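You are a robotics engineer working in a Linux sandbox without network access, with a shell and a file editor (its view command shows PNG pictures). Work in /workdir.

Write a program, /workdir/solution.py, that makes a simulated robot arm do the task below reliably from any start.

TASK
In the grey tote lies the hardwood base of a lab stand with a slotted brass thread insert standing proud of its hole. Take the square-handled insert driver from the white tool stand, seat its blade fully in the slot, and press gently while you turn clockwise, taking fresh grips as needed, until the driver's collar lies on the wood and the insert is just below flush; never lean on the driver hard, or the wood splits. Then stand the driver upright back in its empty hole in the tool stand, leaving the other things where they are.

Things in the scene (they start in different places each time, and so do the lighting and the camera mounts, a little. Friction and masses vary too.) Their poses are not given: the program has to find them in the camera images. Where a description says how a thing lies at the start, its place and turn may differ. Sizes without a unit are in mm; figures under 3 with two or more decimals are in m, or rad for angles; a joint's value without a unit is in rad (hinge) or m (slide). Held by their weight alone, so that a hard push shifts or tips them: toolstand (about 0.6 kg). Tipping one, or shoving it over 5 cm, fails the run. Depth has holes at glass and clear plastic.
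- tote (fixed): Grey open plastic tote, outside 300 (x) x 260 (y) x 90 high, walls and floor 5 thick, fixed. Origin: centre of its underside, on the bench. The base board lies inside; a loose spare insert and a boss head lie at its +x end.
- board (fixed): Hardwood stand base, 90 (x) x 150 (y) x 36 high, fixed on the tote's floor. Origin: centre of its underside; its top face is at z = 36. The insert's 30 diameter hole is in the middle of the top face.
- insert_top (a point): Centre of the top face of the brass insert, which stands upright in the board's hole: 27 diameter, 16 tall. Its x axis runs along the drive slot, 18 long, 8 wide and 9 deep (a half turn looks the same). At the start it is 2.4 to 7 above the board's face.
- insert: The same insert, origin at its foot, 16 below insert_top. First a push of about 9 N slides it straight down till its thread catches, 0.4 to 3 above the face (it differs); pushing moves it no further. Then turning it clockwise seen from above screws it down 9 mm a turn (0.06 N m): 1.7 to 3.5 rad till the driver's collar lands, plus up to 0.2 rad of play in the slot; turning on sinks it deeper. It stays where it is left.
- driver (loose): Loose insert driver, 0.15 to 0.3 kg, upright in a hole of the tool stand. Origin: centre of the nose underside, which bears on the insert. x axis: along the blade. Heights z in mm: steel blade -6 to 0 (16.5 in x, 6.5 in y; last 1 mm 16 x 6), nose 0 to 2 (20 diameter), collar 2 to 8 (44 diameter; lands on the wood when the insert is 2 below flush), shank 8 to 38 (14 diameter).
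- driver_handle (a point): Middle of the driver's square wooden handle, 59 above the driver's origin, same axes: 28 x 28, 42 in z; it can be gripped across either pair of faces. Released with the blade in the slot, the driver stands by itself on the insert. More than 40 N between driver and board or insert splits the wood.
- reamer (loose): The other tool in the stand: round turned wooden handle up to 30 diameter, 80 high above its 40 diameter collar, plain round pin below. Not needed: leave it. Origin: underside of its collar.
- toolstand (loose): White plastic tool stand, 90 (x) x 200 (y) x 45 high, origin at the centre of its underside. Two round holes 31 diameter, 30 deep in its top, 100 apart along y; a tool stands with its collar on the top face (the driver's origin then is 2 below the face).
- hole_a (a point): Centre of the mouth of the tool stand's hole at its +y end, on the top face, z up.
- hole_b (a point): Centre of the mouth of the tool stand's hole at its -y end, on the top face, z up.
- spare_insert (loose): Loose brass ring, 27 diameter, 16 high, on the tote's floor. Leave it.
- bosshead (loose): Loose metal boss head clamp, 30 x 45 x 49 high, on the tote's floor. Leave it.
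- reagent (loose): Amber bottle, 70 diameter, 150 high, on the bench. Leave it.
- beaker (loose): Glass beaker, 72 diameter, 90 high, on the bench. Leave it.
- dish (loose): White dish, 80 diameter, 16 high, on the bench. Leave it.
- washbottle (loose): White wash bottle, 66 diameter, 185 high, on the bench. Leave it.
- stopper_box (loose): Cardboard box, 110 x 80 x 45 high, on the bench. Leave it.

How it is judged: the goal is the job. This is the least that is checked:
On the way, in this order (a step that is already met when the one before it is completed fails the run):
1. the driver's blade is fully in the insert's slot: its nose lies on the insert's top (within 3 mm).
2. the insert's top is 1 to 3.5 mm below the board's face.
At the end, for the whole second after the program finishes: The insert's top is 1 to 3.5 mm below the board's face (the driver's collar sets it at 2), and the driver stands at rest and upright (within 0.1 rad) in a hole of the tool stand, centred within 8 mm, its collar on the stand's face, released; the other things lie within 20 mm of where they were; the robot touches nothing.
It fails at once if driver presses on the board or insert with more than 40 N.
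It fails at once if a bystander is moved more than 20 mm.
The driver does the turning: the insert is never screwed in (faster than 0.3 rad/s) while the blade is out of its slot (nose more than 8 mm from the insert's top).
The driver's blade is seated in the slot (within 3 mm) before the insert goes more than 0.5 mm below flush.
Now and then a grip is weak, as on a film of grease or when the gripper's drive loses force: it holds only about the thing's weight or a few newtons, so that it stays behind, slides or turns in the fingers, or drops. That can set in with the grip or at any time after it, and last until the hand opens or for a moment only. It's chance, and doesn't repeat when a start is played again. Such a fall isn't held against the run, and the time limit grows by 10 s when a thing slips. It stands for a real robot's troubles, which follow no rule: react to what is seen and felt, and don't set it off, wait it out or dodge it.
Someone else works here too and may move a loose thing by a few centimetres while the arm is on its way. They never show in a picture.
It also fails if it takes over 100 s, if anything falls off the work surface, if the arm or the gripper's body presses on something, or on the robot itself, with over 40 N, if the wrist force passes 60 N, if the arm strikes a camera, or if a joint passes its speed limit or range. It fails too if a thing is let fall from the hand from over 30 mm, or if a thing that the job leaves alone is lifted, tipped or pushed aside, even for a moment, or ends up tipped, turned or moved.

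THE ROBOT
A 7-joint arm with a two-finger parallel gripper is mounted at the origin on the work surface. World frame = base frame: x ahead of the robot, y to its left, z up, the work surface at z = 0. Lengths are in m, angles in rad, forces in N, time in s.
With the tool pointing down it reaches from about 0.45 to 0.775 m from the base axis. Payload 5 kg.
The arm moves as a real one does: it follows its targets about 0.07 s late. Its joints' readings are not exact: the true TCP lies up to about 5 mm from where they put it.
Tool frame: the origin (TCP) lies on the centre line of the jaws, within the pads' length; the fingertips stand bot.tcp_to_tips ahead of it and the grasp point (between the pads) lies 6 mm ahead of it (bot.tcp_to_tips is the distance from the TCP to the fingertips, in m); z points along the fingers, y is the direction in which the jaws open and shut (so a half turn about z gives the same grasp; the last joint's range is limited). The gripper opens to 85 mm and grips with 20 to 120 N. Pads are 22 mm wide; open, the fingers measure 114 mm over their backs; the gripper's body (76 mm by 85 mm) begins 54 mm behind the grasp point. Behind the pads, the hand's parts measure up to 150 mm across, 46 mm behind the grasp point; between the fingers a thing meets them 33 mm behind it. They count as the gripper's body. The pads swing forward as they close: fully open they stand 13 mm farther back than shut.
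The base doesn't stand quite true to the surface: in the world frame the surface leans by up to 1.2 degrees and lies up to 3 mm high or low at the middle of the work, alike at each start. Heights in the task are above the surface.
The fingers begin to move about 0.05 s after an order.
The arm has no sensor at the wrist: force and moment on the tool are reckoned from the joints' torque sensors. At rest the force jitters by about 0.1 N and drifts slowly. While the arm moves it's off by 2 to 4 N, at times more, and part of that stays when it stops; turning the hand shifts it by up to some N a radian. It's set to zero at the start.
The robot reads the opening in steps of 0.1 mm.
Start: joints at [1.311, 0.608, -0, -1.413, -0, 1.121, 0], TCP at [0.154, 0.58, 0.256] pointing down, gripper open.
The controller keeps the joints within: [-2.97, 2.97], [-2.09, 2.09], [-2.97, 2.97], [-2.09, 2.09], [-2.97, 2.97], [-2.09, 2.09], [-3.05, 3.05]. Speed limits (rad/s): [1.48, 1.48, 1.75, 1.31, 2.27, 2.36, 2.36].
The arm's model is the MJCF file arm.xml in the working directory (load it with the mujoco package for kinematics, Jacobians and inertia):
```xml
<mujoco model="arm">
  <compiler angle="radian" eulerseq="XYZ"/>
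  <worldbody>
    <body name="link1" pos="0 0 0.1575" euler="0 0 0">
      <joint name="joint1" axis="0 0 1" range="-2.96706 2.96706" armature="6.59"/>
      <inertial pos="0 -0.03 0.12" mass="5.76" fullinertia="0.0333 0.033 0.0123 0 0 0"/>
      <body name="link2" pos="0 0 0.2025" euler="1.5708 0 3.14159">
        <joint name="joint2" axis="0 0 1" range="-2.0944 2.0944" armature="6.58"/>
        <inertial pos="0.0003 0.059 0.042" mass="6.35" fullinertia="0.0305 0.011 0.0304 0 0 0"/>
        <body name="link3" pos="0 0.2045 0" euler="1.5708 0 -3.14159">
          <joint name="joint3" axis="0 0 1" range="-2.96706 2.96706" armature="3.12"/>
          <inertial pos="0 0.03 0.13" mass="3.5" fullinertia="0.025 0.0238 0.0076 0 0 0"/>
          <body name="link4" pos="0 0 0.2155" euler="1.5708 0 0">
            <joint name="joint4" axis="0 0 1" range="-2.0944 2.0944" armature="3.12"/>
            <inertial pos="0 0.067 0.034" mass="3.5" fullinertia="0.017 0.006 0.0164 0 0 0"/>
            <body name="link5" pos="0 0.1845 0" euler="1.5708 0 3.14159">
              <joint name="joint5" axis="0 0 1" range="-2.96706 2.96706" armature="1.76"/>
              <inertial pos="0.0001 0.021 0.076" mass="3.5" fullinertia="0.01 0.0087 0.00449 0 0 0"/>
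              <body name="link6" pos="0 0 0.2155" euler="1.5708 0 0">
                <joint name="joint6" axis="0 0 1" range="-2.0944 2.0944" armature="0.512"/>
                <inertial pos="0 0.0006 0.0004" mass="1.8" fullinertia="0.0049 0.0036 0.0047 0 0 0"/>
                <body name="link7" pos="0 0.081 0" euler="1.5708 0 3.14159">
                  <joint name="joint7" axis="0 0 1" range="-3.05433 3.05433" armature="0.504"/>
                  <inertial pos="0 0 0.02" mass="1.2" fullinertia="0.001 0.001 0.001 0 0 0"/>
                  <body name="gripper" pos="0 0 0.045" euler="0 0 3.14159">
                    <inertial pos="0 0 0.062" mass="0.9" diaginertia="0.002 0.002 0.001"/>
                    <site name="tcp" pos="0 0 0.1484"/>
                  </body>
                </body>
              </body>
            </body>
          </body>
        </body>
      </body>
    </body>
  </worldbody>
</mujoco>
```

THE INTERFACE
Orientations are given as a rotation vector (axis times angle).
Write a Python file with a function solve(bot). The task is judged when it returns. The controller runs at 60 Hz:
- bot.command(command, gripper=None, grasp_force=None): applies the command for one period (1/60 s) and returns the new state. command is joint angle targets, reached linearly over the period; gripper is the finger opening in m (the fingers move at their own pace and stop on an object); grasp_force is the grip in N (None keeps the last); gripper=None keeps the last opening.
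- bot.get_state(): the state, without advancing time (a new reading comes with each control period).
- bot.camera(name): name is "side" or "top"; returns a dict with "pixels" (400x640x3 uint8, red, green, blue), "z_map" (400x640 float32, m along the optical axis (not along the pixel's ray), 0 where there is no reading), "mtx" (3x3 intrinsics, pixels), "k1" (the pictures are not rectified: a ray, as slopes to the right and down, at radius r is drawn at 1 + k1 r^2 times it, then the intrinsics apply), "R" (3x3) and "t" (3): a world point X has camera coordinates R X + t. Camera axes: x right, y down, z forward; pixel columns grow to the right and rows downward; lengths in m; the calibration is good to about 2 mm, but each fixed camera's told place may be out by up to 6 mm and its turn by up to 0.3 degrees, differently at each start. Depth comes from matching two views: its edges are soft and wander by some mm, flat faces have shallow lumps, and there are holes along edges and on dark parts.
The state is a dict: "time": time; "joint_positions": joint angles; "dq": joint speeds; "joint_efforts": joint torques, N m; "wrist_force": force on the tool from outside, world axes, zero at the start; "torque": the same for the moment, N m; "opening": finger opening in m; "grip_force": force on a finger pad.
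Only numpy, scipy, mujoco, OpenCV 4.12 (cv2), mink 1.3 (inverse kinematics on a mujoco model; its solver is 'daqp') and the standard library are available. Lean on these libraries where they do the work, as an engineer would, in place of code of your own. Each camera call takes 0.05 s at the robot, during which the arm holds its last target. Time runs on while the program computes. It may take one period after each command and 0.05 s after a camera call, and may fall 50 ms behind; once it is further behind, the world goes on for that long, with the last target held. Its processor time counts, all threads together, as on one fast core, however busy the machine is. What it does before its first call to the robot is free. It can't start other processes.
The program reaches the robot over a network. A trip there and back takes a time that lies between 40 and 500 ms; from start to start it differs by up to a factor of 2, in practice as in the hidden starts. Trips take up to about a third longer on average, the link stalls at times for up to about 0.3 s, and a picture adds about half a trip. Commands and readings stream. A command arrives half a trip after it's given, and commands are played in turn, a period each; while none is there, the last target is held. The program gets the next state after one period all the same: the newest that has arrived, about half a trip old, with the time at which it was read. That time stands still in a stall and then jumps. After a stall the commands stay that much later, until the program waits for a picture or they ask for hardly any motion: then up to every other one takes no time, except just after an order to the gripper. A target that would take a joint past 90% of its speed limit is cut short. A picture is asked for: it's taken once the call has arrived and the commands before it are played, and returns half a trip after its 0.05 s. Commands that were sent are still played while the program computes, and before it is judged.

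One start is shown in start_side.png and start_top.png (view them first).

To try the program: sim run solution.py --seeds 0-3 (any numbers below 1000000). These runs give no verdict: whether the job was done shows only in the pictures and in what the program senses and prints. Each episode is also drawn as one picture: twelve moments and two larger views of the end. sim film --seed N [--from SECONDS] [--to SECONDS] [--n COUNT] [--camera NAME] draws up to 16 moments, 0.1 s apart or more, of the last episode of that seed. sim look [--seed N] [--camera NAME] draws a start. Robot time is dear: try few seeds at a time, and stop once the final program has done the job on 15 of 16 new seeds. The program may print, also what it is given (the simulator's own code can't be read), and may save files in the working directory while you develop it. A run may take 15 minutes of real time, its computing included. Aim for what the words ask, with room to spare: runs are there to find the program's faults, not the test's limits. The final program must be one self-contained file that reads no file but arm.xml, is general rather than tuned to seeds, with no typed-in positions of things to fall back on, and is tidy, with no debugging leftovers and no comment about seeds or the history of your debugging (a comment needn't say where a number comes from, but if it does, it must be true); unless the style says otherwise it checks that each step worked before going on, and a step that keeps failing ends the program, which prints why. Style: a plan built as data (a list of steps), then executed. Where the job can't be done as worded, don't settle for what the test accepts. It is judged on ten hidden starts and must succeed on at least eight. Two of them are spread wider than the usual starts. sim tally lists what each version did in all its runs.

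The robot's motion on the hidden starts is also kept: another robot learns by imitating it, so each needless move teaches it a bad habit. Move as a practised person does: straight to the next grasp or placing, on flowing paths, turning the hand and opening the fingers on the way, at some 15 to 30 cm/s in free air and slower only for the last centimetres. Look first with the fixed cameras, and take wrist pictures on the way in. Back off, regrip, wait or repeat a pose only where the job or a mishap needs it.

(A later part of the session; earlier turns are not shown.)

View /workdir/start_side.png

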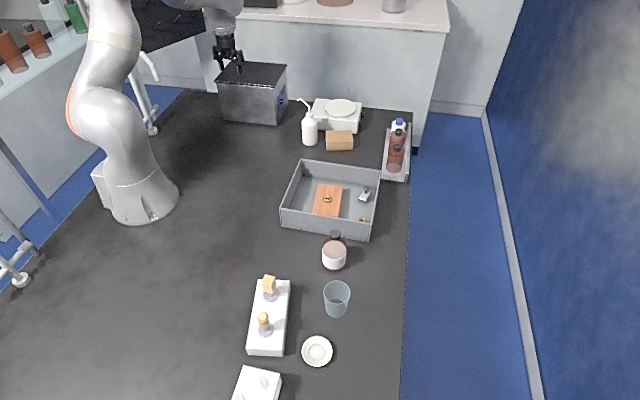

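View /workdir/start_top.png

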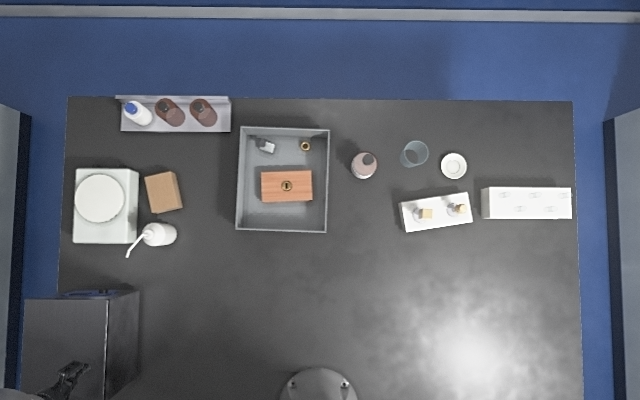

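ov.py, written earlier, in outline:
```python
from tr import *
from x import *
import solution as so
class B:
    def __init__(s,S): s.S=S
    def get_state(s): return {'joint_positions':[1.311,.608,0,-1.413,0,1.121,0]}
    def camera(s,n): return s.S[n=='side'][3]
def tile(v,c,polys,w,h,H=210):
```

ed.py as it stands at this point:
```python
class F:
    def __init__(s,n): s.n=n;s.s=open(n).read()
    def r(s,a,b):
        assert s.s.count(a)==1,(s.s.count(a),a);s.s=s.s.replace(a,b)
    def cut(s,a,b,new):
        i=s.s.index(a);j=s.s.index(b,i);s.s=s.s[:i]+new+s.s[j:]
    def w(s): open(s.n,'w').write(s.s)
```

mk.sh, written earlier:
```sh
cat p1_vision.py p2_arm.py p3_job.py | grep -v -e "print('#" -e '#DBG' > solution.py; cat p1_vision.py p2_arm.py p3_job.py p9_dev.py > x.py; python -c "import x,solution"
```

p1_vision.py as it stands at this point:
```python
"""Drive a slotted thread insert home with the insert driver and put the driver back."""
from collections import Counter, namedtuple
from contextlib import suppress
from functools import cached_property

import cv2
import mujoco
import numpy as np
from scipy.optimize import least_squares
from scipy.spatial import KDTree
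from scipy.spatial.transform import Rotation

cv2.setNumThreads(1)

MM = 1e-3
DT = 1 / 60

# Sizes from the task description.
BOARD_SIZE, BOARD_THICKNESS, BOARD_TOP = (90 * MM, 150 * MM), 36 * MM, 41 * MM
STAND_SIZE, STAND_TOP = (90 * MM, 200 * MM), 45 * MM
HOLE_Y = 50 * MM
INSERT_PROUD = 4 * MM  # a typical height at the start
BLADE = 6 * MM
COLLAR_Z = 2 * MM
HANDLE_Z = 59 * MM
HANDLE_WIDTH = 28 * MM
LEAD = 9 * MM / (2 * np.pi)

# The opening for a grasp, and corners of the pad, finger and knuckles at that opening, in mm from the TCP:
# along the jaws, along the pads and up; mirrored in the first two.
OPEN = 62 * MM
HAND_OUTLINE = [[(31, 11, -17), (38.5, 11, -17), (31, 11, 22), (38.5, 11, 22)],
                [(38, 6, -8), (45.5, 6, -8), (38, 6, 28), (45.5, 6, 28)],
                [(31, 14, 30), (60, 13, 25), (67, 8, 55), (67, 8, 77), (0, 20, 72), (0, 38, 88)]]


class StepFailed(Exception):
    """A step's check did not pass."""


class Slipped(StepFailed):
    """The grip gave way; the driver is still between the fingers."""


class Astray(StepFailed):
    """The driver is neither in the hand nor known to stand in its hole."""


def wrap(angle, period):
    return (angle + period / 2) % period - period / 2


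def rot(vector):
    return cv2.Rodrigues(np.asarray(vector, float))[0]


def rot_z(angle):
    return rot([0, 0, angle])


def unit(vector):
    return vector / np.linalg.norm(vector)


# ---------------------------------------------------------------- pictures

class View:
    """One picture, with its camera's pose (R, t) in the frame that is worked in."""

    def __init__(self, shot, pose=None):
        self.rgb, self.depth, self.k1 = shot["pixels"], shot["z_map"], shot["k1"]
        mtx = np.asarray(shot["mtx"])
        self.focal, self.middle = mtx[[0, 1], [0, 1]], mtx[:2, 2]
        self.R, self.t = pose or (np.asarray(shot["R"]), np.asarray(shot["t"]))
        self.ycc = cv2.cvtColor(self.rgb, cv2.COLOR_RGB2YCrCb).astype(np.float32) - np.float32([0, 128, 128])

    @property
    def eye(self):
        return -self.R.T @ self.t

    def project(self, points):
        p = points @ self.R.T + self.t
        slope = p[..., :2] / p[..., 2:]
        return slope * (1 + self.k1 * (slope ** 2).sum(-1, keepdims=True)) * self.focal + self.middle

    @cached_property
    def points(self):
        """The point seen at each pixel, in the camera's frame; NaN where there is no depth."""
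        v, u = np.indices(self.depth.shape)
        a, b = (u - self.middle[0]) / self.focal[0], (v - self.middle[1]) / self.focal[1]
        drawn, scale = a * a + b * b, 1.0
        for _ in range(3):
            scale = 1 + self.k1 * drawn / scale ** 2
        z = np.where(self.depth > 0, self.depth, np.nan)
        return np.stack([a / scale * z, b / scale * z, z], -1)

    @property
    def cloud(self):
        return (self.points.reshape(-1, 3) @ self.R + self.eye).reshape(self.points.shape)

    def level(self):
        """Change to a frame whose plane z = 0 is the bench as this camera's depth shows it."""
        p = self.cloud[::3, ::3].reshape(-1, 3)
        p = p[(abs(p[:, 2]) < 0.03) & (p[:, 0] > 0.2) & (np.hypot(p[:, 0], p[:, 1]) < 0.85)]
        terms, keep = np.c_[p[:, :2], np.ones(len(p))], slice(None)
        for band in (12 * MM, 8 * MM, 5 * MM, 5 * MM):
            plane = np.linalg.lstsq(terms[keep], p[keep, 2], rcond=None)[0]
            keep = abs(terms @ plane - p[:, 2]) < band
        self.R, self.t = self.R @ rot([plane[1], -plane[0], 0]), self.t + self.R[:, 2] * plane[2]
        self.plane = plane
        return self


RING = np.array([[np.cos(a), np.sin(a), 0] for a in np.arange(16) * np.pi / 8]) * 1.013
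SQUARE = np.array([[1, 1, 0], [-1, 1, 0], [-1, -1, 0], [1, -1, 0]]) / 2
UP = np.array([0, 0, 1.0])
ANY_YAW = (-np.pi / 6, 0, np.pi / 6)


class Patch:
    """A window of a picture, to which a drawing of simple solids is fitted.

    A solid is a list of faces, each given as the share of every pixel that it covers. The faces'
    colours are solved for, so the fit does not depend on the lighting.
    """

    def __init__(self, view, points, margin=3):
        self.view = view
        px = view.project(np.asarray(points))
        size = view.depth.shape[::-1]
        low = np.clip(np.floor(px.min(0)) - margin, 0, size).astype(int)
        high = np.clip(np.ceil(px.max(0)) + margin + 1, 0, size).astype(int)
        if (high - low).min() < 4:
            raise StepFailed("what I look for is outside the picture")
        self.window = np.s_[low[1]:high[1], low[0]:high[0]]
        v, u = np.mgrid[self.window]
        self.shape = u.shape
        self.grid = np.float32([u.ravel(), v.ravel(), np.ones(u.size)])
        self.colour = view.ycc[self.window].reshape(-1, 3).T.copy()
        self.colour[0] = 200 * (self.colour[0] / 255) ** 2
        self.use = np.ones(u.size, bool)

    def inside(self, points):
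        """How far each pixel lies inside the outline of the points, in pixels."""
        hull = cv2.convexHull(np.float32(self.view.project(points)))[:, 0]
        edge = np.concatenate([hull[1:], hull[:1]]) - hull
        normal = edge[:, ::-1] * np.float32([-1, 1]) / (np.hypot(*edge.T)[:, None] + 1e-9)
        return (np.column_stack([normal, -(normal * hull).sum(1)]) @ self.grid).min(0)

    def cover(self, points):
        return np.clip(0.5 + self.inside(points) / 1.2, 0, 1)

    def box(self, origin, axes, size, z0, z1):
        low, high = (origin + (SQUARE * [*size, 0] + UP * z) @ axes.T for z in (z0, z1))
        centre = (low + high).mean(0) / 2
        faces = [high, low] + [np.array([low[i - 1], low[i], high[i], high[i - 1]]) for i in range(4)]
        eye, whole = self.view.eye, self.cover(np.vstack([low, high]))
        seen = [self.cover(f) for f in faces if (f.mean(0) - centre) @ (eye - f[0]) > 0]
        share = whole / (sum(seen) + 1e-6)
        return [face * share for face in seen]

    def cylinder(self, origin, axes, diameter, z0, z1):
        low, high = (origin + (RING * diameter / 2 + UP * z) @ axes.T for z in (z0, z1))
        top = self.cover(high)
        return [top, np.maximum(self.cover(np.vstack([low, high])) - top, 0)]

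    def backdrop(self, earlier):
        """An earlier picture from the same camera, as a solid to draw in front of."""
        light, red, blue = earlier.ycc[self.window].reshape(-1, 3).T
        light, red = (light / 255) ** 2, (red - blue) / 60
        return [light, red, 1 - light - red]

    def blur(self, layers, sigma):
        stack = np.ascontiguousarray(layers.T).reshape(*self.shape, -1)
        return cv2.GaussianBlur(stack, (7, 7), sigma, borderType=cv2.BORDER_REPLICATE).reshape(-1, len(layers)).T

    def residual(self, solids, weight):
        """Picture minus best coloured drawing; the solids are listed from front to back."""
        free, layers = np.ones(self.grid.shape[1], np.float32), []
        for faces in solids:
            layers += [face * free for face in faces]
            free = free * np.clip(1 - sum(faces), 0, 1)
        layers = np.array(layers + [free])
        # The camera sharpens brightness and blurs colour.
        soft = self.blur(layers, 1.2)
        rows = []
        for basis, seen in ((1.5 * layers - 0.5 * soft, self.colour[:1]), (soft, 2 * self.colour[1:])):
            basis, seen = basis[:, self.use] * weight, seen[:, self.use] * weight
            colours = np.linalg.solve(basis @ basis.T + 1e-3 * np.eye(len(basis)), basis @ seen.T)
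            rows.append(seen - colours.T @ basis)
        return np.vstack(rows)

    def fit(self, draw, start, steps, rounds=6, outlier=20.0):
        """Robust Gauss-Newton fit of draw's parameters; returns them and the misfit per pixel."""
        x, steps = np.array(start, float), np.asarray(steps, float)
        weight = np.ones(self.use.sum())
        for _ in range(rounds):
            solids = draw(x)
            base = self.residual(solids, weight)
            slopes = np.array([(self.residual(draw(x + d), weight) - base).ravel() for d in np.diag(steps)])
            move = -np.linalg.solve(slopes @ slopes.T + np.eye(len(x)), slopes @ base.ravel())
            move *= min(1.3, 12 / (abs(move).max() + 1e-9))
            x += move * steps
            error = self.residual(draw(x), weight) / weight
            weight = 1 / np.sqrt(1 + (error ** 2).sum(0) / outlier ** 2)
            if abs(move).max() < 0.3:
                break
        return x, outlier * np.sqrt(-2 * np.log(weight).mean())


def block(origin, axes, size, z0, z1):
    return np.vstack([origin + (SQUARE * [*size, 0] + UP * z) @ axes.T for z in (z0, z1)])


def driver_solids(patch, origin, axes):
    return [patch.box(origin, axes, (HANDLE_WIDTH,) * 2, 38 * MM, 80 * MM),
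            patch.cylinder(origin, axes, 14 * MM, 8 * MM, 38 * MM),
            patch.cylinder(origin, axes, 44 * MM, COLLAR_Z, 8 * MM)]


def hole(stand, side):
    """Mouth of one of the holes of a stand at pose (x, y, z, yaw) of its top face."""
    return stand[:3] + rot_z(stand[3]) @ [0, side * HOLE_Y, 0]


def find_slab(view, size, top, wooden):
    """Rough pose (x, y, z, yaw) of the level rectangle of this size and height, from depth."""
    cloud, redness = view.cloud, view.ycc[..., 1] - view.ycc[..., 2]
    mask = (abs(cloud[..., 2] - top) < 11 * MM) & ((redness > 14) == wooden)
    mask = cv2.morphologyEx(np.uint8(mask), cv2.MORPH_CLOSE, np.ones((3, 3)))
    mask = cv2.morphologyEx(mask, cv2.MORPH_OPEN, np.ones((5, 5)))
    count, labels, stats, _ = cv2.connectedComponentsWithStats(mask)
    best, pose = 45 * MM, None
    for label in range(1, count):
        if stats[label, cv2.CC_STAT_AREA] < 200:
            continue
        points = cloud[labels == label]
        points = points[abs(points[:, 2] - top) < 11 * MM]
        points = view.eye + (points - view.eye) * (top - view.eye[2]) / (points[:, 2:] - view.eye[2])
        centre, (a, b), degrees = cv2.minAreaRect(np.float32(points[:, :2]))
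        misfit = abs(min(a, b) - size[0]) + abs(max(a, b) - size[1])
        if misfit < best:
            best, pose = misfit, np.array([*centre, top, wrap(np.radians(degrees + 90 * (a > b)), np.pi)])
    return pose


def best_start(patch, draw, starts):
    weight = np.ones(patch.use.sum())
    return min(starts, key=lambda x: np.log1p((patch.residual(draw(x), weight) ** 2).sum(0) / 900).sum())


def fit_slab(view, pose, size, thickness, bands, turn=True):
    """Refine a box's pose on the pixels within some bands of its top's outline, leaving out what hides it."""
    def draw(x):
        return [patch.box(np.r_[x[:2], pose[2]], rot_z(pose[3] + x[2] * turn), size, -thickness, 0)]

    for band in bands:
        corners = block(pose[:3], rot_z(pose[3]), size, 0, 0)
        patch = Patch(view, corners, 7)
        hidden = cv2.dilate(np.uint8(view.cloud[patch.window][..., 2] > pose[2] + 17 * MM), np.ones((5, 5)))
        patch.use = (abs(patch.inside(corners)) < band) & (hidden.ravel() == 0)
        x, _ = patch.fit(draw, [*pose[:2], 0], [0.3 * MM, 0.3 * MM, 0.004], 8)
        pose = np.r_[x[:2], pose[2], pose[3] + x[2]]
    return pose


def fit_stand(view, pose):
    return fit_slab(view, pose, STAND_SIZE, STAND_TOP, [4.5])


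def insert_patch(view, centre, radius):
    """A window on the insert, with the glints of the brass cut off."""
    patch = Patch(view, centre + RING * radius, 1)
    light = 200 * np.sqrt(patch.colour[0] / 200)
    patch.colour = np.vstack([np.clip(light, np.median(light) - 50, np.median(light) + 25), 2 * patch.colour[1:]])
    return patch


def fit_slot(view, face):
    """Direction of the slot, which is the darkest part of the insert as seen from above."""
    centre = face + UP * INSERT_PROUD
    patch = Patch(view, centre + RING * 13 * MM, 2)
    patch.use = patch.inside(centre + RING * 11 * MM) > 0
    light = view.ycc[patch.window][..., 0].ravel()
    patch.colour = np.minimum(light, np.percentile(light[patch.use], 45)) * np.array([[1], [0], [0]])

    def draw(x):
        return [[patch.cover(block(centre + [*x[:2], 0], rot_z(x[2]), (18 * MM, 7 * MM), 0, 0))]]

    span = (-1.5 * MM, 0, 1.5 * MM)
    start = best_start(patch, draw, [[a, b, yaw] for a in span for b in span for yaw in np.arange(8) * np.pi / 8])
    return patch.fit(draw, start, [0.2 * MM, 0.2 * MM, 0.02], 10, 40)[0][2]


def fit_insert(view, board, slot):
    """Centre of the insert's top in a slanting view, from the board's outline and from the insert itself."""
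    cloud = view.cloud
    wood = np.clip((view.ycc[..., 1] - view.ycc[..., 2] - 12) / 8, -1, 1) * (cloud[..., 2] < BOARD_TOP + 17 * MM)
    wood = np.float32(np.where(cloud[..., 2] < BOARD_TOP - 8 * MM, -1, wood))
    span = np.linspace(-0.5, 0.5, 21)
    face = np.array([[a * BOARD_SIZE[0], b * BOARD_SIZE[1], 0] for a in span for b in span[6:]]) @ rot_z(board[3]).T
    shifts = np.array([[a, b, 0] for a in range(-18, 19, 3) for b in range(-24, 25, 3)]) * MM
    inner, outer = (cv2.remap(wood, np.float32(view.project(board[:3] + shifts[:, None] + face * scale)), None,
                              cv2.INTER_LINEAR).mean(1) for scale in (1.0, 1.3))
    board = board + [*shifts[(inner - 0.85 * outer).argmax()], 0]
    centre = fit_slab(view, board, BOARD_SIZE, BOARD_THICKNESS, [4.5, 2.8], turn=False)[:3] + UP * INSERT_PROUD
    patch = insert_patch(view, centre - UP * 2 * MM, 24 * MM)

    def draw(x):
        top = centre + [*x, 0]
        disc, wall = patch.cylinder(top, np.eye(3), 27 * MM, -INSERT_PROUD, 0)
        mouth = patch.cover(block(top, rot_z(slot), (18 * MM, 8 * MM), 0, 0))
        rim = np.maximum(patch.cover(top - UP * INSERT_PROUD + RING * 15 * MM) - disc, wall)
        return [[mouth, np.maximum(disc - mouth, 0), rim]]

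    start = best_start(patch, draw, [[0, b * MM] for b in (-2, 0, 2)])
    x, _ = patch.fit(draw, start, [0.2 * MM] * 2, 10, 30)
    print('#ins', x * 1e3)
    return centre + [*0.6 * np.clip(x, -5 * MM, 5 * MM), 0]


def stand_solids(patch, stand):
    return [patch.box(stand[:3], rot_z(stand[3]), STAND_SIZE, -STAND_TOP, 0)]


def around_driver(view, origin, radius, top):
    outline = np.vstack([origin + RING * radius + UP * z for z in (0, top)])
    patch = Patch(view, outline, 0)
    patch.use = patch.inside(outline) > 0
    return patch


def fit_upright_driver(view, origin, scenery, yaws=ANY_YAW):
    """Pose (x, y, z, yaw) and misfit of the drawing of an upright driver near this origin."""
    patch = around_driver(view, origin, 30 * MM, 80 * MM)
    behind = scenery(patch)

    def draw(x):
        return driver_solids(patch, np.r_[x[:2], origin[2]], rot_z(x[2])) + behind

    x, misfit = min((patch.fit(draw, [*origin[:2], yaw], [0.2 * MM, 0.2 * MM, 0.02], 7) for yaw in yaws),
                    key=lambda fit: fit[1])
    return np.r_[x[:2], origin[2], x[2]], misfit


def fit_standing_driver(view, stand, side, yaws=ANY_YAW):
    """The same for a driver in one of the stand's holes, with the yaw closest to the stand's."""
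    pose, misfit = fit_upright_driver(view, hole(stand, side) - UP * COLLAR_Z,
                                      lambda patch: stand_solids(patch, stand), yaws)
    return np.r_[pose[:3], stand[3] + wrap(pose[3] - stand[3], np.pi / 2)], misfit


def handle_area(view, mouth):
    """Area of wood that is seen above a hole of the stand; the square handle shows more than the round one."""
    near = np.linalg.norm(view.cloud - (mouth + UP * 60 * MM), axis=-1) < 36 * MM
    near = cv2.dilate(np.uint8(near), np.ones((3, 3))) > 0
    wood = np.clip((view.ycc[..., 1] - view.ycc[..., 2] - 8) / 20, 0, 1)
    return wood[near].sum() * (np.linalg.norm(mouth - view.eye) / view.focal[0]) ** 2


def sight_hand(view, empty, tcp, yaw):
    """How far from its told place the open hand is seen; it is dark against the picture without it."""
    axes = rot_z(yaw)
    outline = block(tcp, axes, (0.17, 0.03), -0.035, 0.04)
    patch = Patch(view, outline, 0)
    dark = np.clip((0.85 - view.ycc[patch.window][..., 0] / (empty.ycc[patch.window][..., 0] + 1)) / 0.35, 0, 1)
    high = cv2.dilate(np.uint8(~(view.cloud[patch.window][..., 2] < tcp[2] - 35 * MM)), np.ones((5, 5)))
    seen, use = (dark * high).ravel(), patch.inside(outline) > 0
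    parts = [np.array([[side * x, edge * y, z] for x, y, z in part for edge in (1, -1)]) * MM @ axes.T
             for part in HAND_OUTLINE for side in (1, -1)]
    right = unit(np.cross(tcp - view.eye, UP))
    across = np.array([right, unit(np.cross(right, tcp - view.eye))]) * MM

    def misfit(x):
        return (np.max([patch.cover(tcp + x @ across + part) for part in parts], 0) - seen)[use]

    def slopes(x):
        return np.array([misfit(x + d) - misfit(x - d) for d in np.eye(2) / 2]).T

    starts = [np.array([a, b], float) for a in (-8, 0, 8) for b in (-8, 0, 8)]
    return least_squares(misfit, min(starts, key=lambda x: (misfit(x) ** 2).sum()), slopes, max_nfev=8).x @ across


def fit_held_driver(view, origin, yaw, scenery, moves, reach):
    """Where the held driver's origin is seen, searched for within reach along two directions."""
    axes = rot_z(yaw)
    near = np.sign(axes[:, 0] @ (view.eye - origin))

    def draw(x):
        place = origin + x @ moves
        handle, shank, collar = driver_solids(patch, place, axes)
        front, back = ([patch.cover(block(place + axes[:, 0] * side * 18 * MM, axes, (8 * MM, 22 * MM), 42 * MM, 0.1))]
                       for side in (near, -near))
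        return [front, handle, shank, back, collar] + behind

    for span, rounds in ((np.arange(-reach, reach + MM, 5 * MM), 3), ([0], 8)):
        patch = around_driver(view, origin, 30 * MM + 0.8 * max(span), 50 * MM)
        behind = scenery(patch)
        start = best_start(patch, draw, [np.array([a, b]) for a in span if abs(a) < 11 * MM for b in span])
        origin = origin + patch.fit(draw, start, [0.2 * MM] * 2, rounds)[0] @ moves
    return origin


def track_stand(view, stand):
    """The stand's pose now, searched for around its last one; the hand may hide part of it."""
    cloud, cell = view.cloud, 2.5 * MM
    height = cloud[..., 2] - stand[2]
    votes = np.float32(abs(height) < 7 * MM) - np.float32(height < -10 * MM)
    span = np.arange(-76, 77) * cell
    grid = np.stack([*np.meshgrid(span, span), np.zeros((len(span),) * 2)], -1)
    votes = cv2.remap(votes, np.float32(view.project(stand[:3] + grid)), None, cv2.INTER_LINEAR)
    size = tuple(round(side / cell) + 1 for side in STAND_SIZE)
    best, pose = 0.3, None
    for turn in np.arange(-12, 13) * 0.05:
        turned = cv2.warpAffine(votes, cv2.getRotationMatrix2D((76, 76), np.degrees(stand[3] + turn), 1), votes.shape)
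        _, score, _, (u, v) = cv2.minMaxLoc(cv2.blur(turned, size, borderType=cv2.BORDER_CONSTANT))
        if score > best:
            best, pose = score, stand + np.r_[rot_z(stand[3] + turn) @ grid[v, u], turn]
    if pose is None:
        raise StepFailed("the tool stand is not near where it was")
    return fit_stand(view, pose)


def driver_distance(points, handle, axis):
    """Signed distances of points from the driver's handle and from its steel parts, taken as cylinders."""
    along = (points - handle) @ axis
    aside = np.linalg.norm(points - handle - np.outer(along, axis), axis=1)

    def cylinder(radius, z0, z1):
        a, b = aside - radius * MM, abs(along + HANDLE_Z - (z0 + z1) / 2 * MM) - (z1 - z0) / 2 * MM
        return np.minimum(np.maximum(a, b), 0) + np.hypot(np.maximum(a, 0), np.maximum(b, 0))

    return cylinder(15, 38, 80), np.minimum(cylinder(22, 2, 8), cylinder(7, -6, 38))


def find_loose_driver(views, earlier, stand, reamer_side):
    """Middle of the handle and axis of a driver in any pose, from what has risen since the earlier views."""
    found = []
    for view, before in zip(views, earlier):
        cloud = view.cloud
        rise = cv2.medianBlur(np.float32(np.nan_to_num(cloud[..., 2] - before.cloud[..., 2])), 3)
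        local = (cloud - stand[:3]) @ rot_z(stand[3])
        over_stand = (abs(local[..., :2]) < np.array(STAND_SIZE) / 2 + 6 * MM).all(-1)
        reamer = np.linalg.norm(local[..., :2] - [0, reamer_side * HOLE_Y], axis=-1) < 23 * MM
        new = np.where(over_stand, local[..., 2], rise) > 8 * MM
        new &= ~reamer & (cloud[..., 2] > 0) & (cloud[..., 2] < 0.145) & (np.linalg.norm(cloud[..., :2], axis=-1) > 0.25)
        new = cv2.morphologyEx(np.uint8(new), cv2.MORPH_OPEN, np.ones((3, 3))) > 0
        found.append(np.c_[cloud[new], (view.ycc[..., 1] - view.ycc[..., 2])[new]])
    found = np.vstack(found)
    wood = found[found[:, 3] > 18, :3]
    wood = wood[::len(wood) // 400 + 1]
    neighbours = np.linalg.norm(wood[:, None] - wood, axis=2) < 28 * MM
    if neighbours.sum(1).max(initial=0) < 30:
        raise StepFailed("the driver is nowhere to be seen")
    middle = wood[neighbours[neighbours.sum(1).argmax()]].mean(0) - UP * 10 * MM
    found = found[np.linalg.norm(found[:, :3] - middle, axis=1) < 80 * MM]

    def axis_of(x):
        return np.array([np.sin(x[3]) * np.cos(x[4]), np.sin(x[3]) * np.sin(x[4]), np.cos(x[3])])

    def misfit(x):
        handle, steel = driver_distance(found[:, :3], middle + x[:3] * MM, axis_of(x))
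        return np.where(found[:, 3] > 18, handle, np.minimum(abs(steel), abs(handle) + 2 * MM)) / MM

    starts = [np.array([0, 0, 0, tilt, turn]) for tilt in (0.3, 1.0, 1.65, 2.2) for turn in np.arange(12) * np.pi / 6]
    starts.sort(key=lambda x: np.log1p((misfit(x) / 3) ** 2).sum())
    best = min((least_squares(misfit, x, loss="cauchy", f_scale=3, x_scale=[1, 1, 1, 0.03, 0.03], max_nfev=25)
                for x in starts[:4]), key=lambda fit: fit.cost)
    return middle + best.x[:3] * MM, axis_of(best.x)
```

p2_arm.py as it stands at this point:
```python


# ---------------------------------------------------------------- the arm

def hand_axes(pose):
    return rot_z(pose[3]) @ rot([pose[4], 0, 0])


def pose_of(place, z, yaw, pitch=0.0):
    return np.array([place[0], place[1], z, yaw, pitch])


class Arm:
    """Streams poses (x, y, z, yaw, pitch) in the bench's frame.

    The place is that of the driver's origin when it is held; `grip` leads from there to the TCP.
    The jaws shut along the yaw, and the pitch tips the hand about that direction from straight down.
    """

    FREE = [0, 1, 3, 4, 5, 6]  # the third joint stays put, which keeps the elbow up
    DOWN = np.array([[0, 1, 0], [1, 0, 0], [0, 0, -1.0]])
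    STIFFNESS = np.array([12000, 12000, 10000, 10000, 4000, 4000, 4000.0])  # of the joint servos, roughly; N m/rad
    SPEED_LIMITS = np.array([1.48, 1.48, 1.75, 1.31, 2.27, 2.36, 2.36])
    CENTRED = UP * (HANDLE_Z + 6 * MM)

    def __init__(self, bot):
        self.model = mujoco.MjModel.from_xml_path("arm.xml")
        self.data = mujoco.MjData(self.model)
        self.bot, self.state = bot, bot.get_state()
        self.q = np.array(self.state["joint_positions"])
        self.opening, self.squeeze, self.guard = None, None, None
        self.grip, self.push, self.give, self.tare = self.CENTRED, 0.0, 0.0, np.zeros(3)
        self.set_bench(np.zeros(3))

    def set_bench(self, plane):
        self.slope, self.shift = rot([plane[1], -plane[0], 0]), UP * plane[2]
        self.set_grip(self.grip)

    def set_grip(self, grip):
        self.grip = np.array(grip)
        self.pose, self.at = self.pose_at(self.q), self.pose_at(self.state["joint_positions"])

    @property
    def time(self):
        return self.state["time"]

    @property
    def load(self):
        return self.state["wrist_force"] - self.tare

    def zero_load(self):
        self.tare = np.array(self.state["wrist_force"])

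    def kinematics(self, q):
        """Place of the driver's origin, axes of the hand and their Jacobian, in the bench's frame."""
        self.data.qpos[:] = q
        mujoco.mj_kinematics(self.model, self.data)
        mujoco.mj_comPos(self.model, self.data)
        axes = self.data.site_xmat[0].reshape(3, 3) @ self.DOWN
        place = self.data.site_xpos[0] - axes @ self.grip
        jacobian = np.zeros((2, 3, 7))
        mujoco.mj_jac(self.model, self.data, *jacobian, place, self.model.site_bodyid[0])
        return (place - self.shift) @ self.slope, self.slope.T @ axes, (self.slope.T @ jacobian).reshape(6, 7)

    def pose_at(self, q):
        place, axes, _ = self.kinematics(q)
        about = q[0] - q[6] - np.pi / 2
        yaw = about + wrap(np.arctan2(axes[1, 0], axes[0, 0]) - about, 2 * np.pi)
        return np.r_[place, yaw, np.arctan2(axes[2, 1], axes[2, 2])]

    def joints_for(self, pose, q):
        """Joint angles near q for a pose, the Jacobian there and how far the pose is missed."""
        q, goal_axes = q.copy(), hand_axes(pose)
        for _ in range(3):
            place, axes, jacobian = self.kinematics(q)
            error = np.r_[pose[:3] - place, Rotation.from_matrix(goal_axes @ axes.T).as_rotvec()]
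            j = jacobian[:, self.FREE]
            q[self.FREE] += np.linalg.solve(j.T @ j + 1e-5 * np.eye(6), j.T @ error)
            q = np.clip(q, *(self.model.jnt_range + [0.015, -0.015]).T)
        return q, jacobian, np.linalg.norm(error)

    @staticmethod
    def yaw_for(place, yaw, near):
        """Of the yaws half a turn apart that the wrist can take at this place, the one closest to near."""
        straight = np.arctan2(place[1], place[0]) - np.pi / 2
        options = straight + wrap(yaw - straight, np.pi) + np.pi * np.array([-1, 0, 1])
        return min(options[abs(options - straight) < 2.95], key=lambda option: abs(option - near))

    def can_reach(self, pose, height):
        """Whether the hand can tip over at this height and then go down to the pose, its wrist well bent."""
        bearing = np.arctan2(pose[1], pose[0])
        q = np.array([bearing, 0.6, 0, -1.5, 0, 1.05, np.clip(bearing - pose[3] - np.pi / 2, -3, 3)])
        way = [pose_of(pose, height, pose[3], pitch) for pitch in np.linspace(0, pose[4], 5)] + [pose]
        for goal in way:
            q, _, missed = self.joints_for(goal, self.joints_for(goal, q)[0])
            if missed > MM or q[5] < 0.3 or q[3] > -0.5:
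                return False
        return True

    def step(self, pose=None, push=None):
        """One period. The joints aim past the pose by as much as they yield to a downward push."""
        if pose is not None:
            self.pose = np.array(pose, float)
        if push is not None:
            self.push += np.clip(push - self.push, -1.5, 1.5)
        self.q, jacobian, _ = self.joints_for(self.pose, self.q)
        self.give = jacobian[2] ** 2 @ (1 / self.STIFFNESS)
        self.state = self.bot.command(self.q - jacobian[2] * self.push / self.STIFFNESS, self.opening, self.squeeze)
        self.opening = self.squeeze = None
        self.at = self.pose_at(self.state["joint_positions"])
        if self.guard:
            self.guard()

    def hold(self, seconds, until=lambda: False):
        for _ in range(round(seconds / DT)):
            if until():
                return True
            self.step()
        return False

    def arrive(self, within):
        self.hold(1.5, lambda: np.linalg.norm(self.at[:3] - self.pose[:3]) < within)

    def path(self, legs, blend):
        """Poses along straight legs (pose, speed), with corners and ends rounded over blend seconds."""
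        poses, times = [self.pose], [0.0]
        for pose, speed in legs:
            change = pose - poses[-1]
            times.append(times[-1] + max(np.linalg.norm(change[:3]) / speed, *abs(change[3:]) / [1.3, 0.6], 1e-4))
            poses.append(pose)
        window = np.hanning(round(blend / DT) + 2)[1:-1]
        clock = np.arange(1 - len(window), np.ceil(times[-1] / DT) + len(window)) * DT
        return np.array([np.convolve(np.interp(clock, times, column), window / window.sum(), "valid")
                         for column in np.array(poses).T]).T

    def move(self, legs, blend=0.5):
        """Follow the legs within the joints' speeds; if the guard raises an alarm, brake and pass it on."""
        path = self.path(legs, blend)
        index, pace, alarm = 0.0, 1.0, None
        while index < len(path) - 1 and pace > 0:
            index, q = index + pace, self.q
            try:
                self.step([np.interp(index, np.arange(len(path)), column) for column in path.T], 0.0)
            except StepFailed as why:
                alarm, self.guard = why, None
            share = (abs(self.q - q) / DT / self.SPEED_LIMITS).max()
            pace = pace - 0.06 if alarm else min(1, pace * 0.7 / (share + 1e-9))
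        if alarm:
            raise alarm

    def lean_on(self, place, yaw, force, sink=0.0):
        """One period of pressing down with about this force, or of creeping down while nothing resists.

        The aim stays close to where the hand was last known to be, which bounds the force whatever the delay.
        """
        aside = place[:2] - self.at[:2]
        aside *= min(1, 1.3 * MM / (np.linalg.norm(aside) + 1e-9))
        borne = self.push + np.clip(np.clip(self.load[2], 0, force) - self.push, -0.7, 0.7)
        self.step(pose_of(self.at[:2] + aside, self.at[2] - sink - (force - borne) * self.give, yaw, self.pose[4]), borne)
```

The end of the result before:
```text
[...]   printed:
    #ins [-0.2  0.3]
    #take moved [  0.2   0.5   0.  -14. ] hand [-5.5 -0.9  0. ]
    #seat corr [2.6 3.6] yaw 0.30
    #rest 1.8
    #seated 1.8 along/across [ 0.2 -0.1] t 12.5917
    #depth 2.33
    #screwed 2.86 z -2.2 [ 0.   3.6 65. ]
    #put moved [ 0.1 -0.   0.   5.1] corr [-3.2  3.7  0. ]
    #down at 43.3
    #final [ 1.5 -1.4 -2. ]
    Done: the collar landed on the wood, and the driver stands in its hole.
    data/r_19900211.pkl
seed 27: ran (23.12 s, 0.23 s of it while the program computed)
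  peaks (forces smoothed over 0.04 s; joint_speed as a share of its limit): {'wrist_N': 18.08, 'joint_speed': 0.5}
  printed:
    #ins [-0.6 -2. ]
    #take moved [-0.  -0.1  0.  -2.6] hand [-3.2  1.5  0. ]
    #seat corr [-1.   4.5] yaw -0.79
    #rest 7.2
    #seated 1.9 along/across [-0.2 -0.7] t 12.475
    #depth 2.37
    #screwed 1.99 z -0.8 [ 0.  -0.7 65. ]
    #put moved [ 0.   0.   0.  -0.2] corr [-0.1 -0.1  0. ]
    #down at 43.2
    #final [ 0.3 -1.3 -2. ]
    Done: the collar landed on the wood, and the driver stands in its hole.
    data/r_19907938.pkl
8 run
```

```bash
cd /workdir; export OMP_NUM_THREADS=1 OPENBLAS_NUM_THREADS=1; cp out.txt out20.txt; cat > v14.py <<'E'
from ov import *
import glob
A=[];R=[]
for f in sorted(glob.glob('data/r_*'))[14:]:
    T,L,S,J=rd(f[7:-4]);P=[s for s in S if s[0][:4]=='put_' and not s[2][4]]
    for s in P:
        v=View(s[3],J['cams']['side']);st=track_stand(v,J['stand']);m=hole(st,J['side']);ex=s[2][:3]+J['hand_seen'];tr=abs(s[2][2]-.073)<1e-4
        o=fit_held_driver(v,ex-UP*(0 if tr else .0125),s[2][3],lambda p:[[p.cover(m+RING*.0155)]]+stand_solids(p,st),np.eye(3)[:2] if tr else np.array([unit(np.cross(m-v.eye,UP)),UP]),.01 if tr else .025)
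        if tr and s is P[-1]: R.append(np.r_[(o-ex)[:2],(o-ex+J['driver'][:3]-m)[:2]]*1e3)
        if not tr or np.linalg.norm(J['driver'][:2]-m[:2])>.0025: A.append(np.hstack([tile(v,o+UP*.02,drv(o,s[2][3]),41,61,305),tile(v,o+UP*.02,[],41,61,305)]))
R=np.array(R);print(R)
for w in(0,.3,.5,.7,1): E=R[:,2:]-w*R[:,:2];print(w,np.sqrt((E**2).mean(0)),np.linalg.norm(E,axis=1).max())
while len(A)%4:A.append(A[0]*0)
cv2.imwrite('a.png',np.vstack([np.hstack(A[i:i+4]) for i in range(0,len(A),4)]))
E
python v14.py
```

View /workdir/a.png

```text
[[ 0.2 -1.9  1.  -2.5]
 [-0.   0.8 -2.   1.6]
 [-0.1  1.5 -0.5  1.5]
 [ 2.1  0.3  2.  -0.8]
 [ 1.1 -1.7  1.7 -1.9]
 [ 0.2 -0.4  0.4 -0.3]
 [-0.1  0.8 -0.2  1.3]
 [-0.3  0.7 -0.4  1.8]
 [ 0.1 -0.6 -1.6 -1.6]
 [ 0.5  5.2 -0.5  1.2]
 [-0.9  0.3  0.8 -1.9]
 [ 0.1  1.  -0.9  1.3]
 [-3.2  3.7 -1.8  2.7]
 [-0.1 -0.1  0.1 -1.4]
 [ 2.1  4.7 -0.9  1.7]]
0 [1.2 1.7] 3.239545032121046
0.3 [1.1 1.3] 2.3647400132664287
0.5 [1.1 1.2] 2.3632303825604337
0.7 [1.1 1.2] 2.861170524812408
1 [1.3 1.6] 4.227194085239387
```

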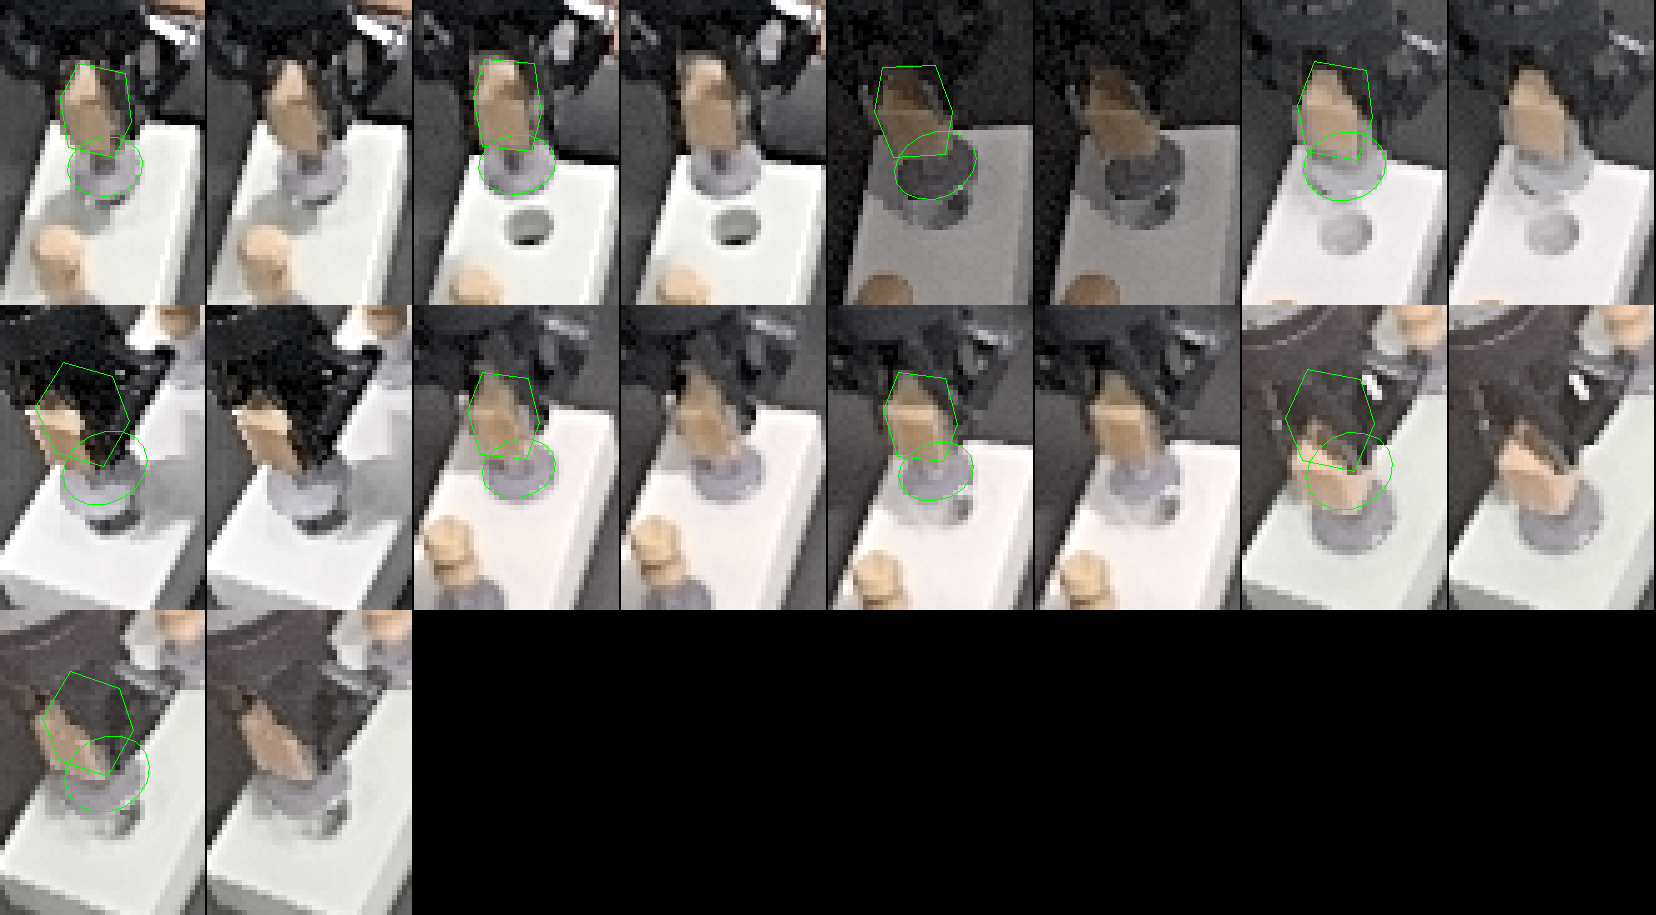

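```bash
cd /workdir; export OMP_NUM_THREADS=1 OPENBLAS_NUM_THREADS=1; cat > v15.py <<'E'
from ov import *
import glob
R=[]
for f in sorted(glob.glob('data/r_*'))[14:]:
    T,L,S,J=rd(f[7:-4]);s=[s for s in S if s[0].startswith('seat')]
    if not s: continue
    s=s[-1];side=View(S[1][3],J['cams']['side']);o=fit_held_driver(View(s[3],J['cams']['side']),s[2][:3]+J['hand_seen'],s[2][3],lambda pa:[pa.backdrop(side)],np.eye(3)[:2],.015)
    i=[k for k,t in enumerate(T) if t.startswith('seat')][-1]
    true=L[i,5:7]+(o-s[2][:3])[:2];al=unit(true-side.eye[:2]);R.append(np.array([al,[al[1],-al[0]]])*1e3@(true-J['insert'][:2]))
print(np.array(R).T,np.mean(R,0),np.std(R,0))
E
python v15.py; python - <<'E'
from ed import F
v=F('p1_vision.py')
v.cut("def fit_held_driver","def track_stand",'''def fit_held_driver(view, origin, yaw, scenery, moves, reach):
    """Where the held driver's origin is seen, searched for along two directions, the second up to reach."""
    axes, tcp_z = rot_z(yaw), origin[2] + GRIP_Z
    near = np.sign(axes[:, 0] @ (view.eye - origin))
    halves = [finger_parts(axes, side, HANDLE_WIDTH) for side in (near, -near)]

    def draw(x):
        place = origin + x @ moves
        handle, shank, collar = driver_solids(patch, place, axes)
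        front, back = ([np.max([patch.cover(part + [*place[:2], tcp_z]) for part in half], 0)] for half in halves)
        return [front, handle, shank, back, collar] + behind

    def colours_agree(x):
        handle, shank, collar = (sum(faces) for faces in driver_solids(patch, origin + x @ moves, axes))
        return wood @ (handle - np.maximum(shank, collar) * (1 - handle))

    patch = around_driver(view, origin, 30 * MM + 0.7 * reach, 60 * MM)
    wood, behind = np.clip((patch.colour[1] - patch.colour[2] - 6) / 14, 0, 1), scenery(patch)
    starts = [np.array([a, b]) for a in np.arange(-2, 3) * 4 * MM for b in np.arange(-reach, reach + MM, 5 * MM)]
    origin = origin + best_start(patch, draw, sorted(starts, key=colours_agree)[-10:]) @ moves
    patch = around_driver(view, origin, 31 * MM, 50 * MM)
    behind = scenery(patch)
    return origin + patch.fit(draw, [0, 0], [0.2 * MM] * 2, 10)[0] @ moves


''')
v.cut("    parts = [np.array([[side * x","    right = unit","    parts = finger_parts(axes, 1, OPEN) + finger_parts(axes, -1, OPEN)\n")
v.r("def sight_hand",'''def finger_parts(axes, side, opening):
    """Corners of the convex parts of one half of the hand, from the TCP; they swing down as they close."""
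    shut = OPEN - opening
    return [np.array([[side * (x * MM - shut / 2), edge * y * MM, z * MM - 0.15 * shut]
                      for x, y, z in part for edge in (1, -1)]) @ axes.T for part in HAND_OUTLINE]


def sight_hand''')
v.r("HANDLE_WIDTH = 28","GRIP_Z = HANDLE_Z + 6 * MM  # of the TCP above the held driver's origin\nHANDLE_WIDTH = 28")
v.w()
a=F('p2_arm.py');a.r("UP * (HANDLE_Z + 6 * MM)","UP * GRIP_Z");a.w()
E
sed -i 's/ex-UP\*(0 if tr else .0125)/ex/; s/else .025)/else .035)/' v14.py; sh mk.sh; time python v15.py; python v14.py
```

View /workdir/a.png

```text
[[ 0.1 -0.2  4.2  4.2 -0.7 -0.1 -0.  -0.2  3.8  0.1  2.5  1.9  1.1  0.   0.2 -0.2  0.2]
 [-0.1  0.2  0.1 -0.1 -0.  -0.2  0.2 -0.2 -0.2 -0.3 -0.2 -0.1 -0.3 -0.  -0.1 -0.7  0.2]] [ 1.  -0.1] [1.6 0.2]
[[-0.5  0.2  4.7  4.5 -1.6 -0.7 -0.3  0.4  3.7  0.   2.4  0.9  0.3  0.1 -1.5 -2.1 -0.4]
 [ 0.   0.2  0.2 -0.   0.1 -0.2  0.  -0.1 -0.1 -0.2  0.4 -0.2 -0.1 -0.   0.9 -0.6 -0.2]] [ 0.6 -0. ] [2.  0.3]
[[-0.  -1.9  0.8 -2.5]
 [ 0.6  1.1 -1.3  1.9]
 [-0.3  1.4 -0.7  1.5]
 [ 0.8  0.4  0.7 -0.7]
 [ 0.7 -1.7  1.2 -1.8]
 [ 0.2 -0.5  0.3 -0.4]
 [-0.5  1.  -0.6  1.5]
 [-0.3  1.  -0.4  2. ]
 [-2.3 -1.3 -4.  -2.2]
 [-0.3 -0.5 -1.2 -4.5]
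 [-0.4 -0.5  1.3 -2.7]
 [-0.9  0.9 -1.9  1.2]
 [-1.6  2.6 -0.1  1.5]
 [ 0.1 -0.2  0.3 -1.5]
 [-0.4  0.9 -3.4 -2.1]]
0 [1.6 2.1] 4.609067810692841
0.3 [1.5 1.8] 4.453260815540875
0.5 [1.4 1.7] 4.349624973878632
0.7 [1.3 1.6] 4.246193619684434
1 [1.3 1.6] 4.227194085239387

real	0m1.345s
user	0m1.240s
sys	0m0.104s
```

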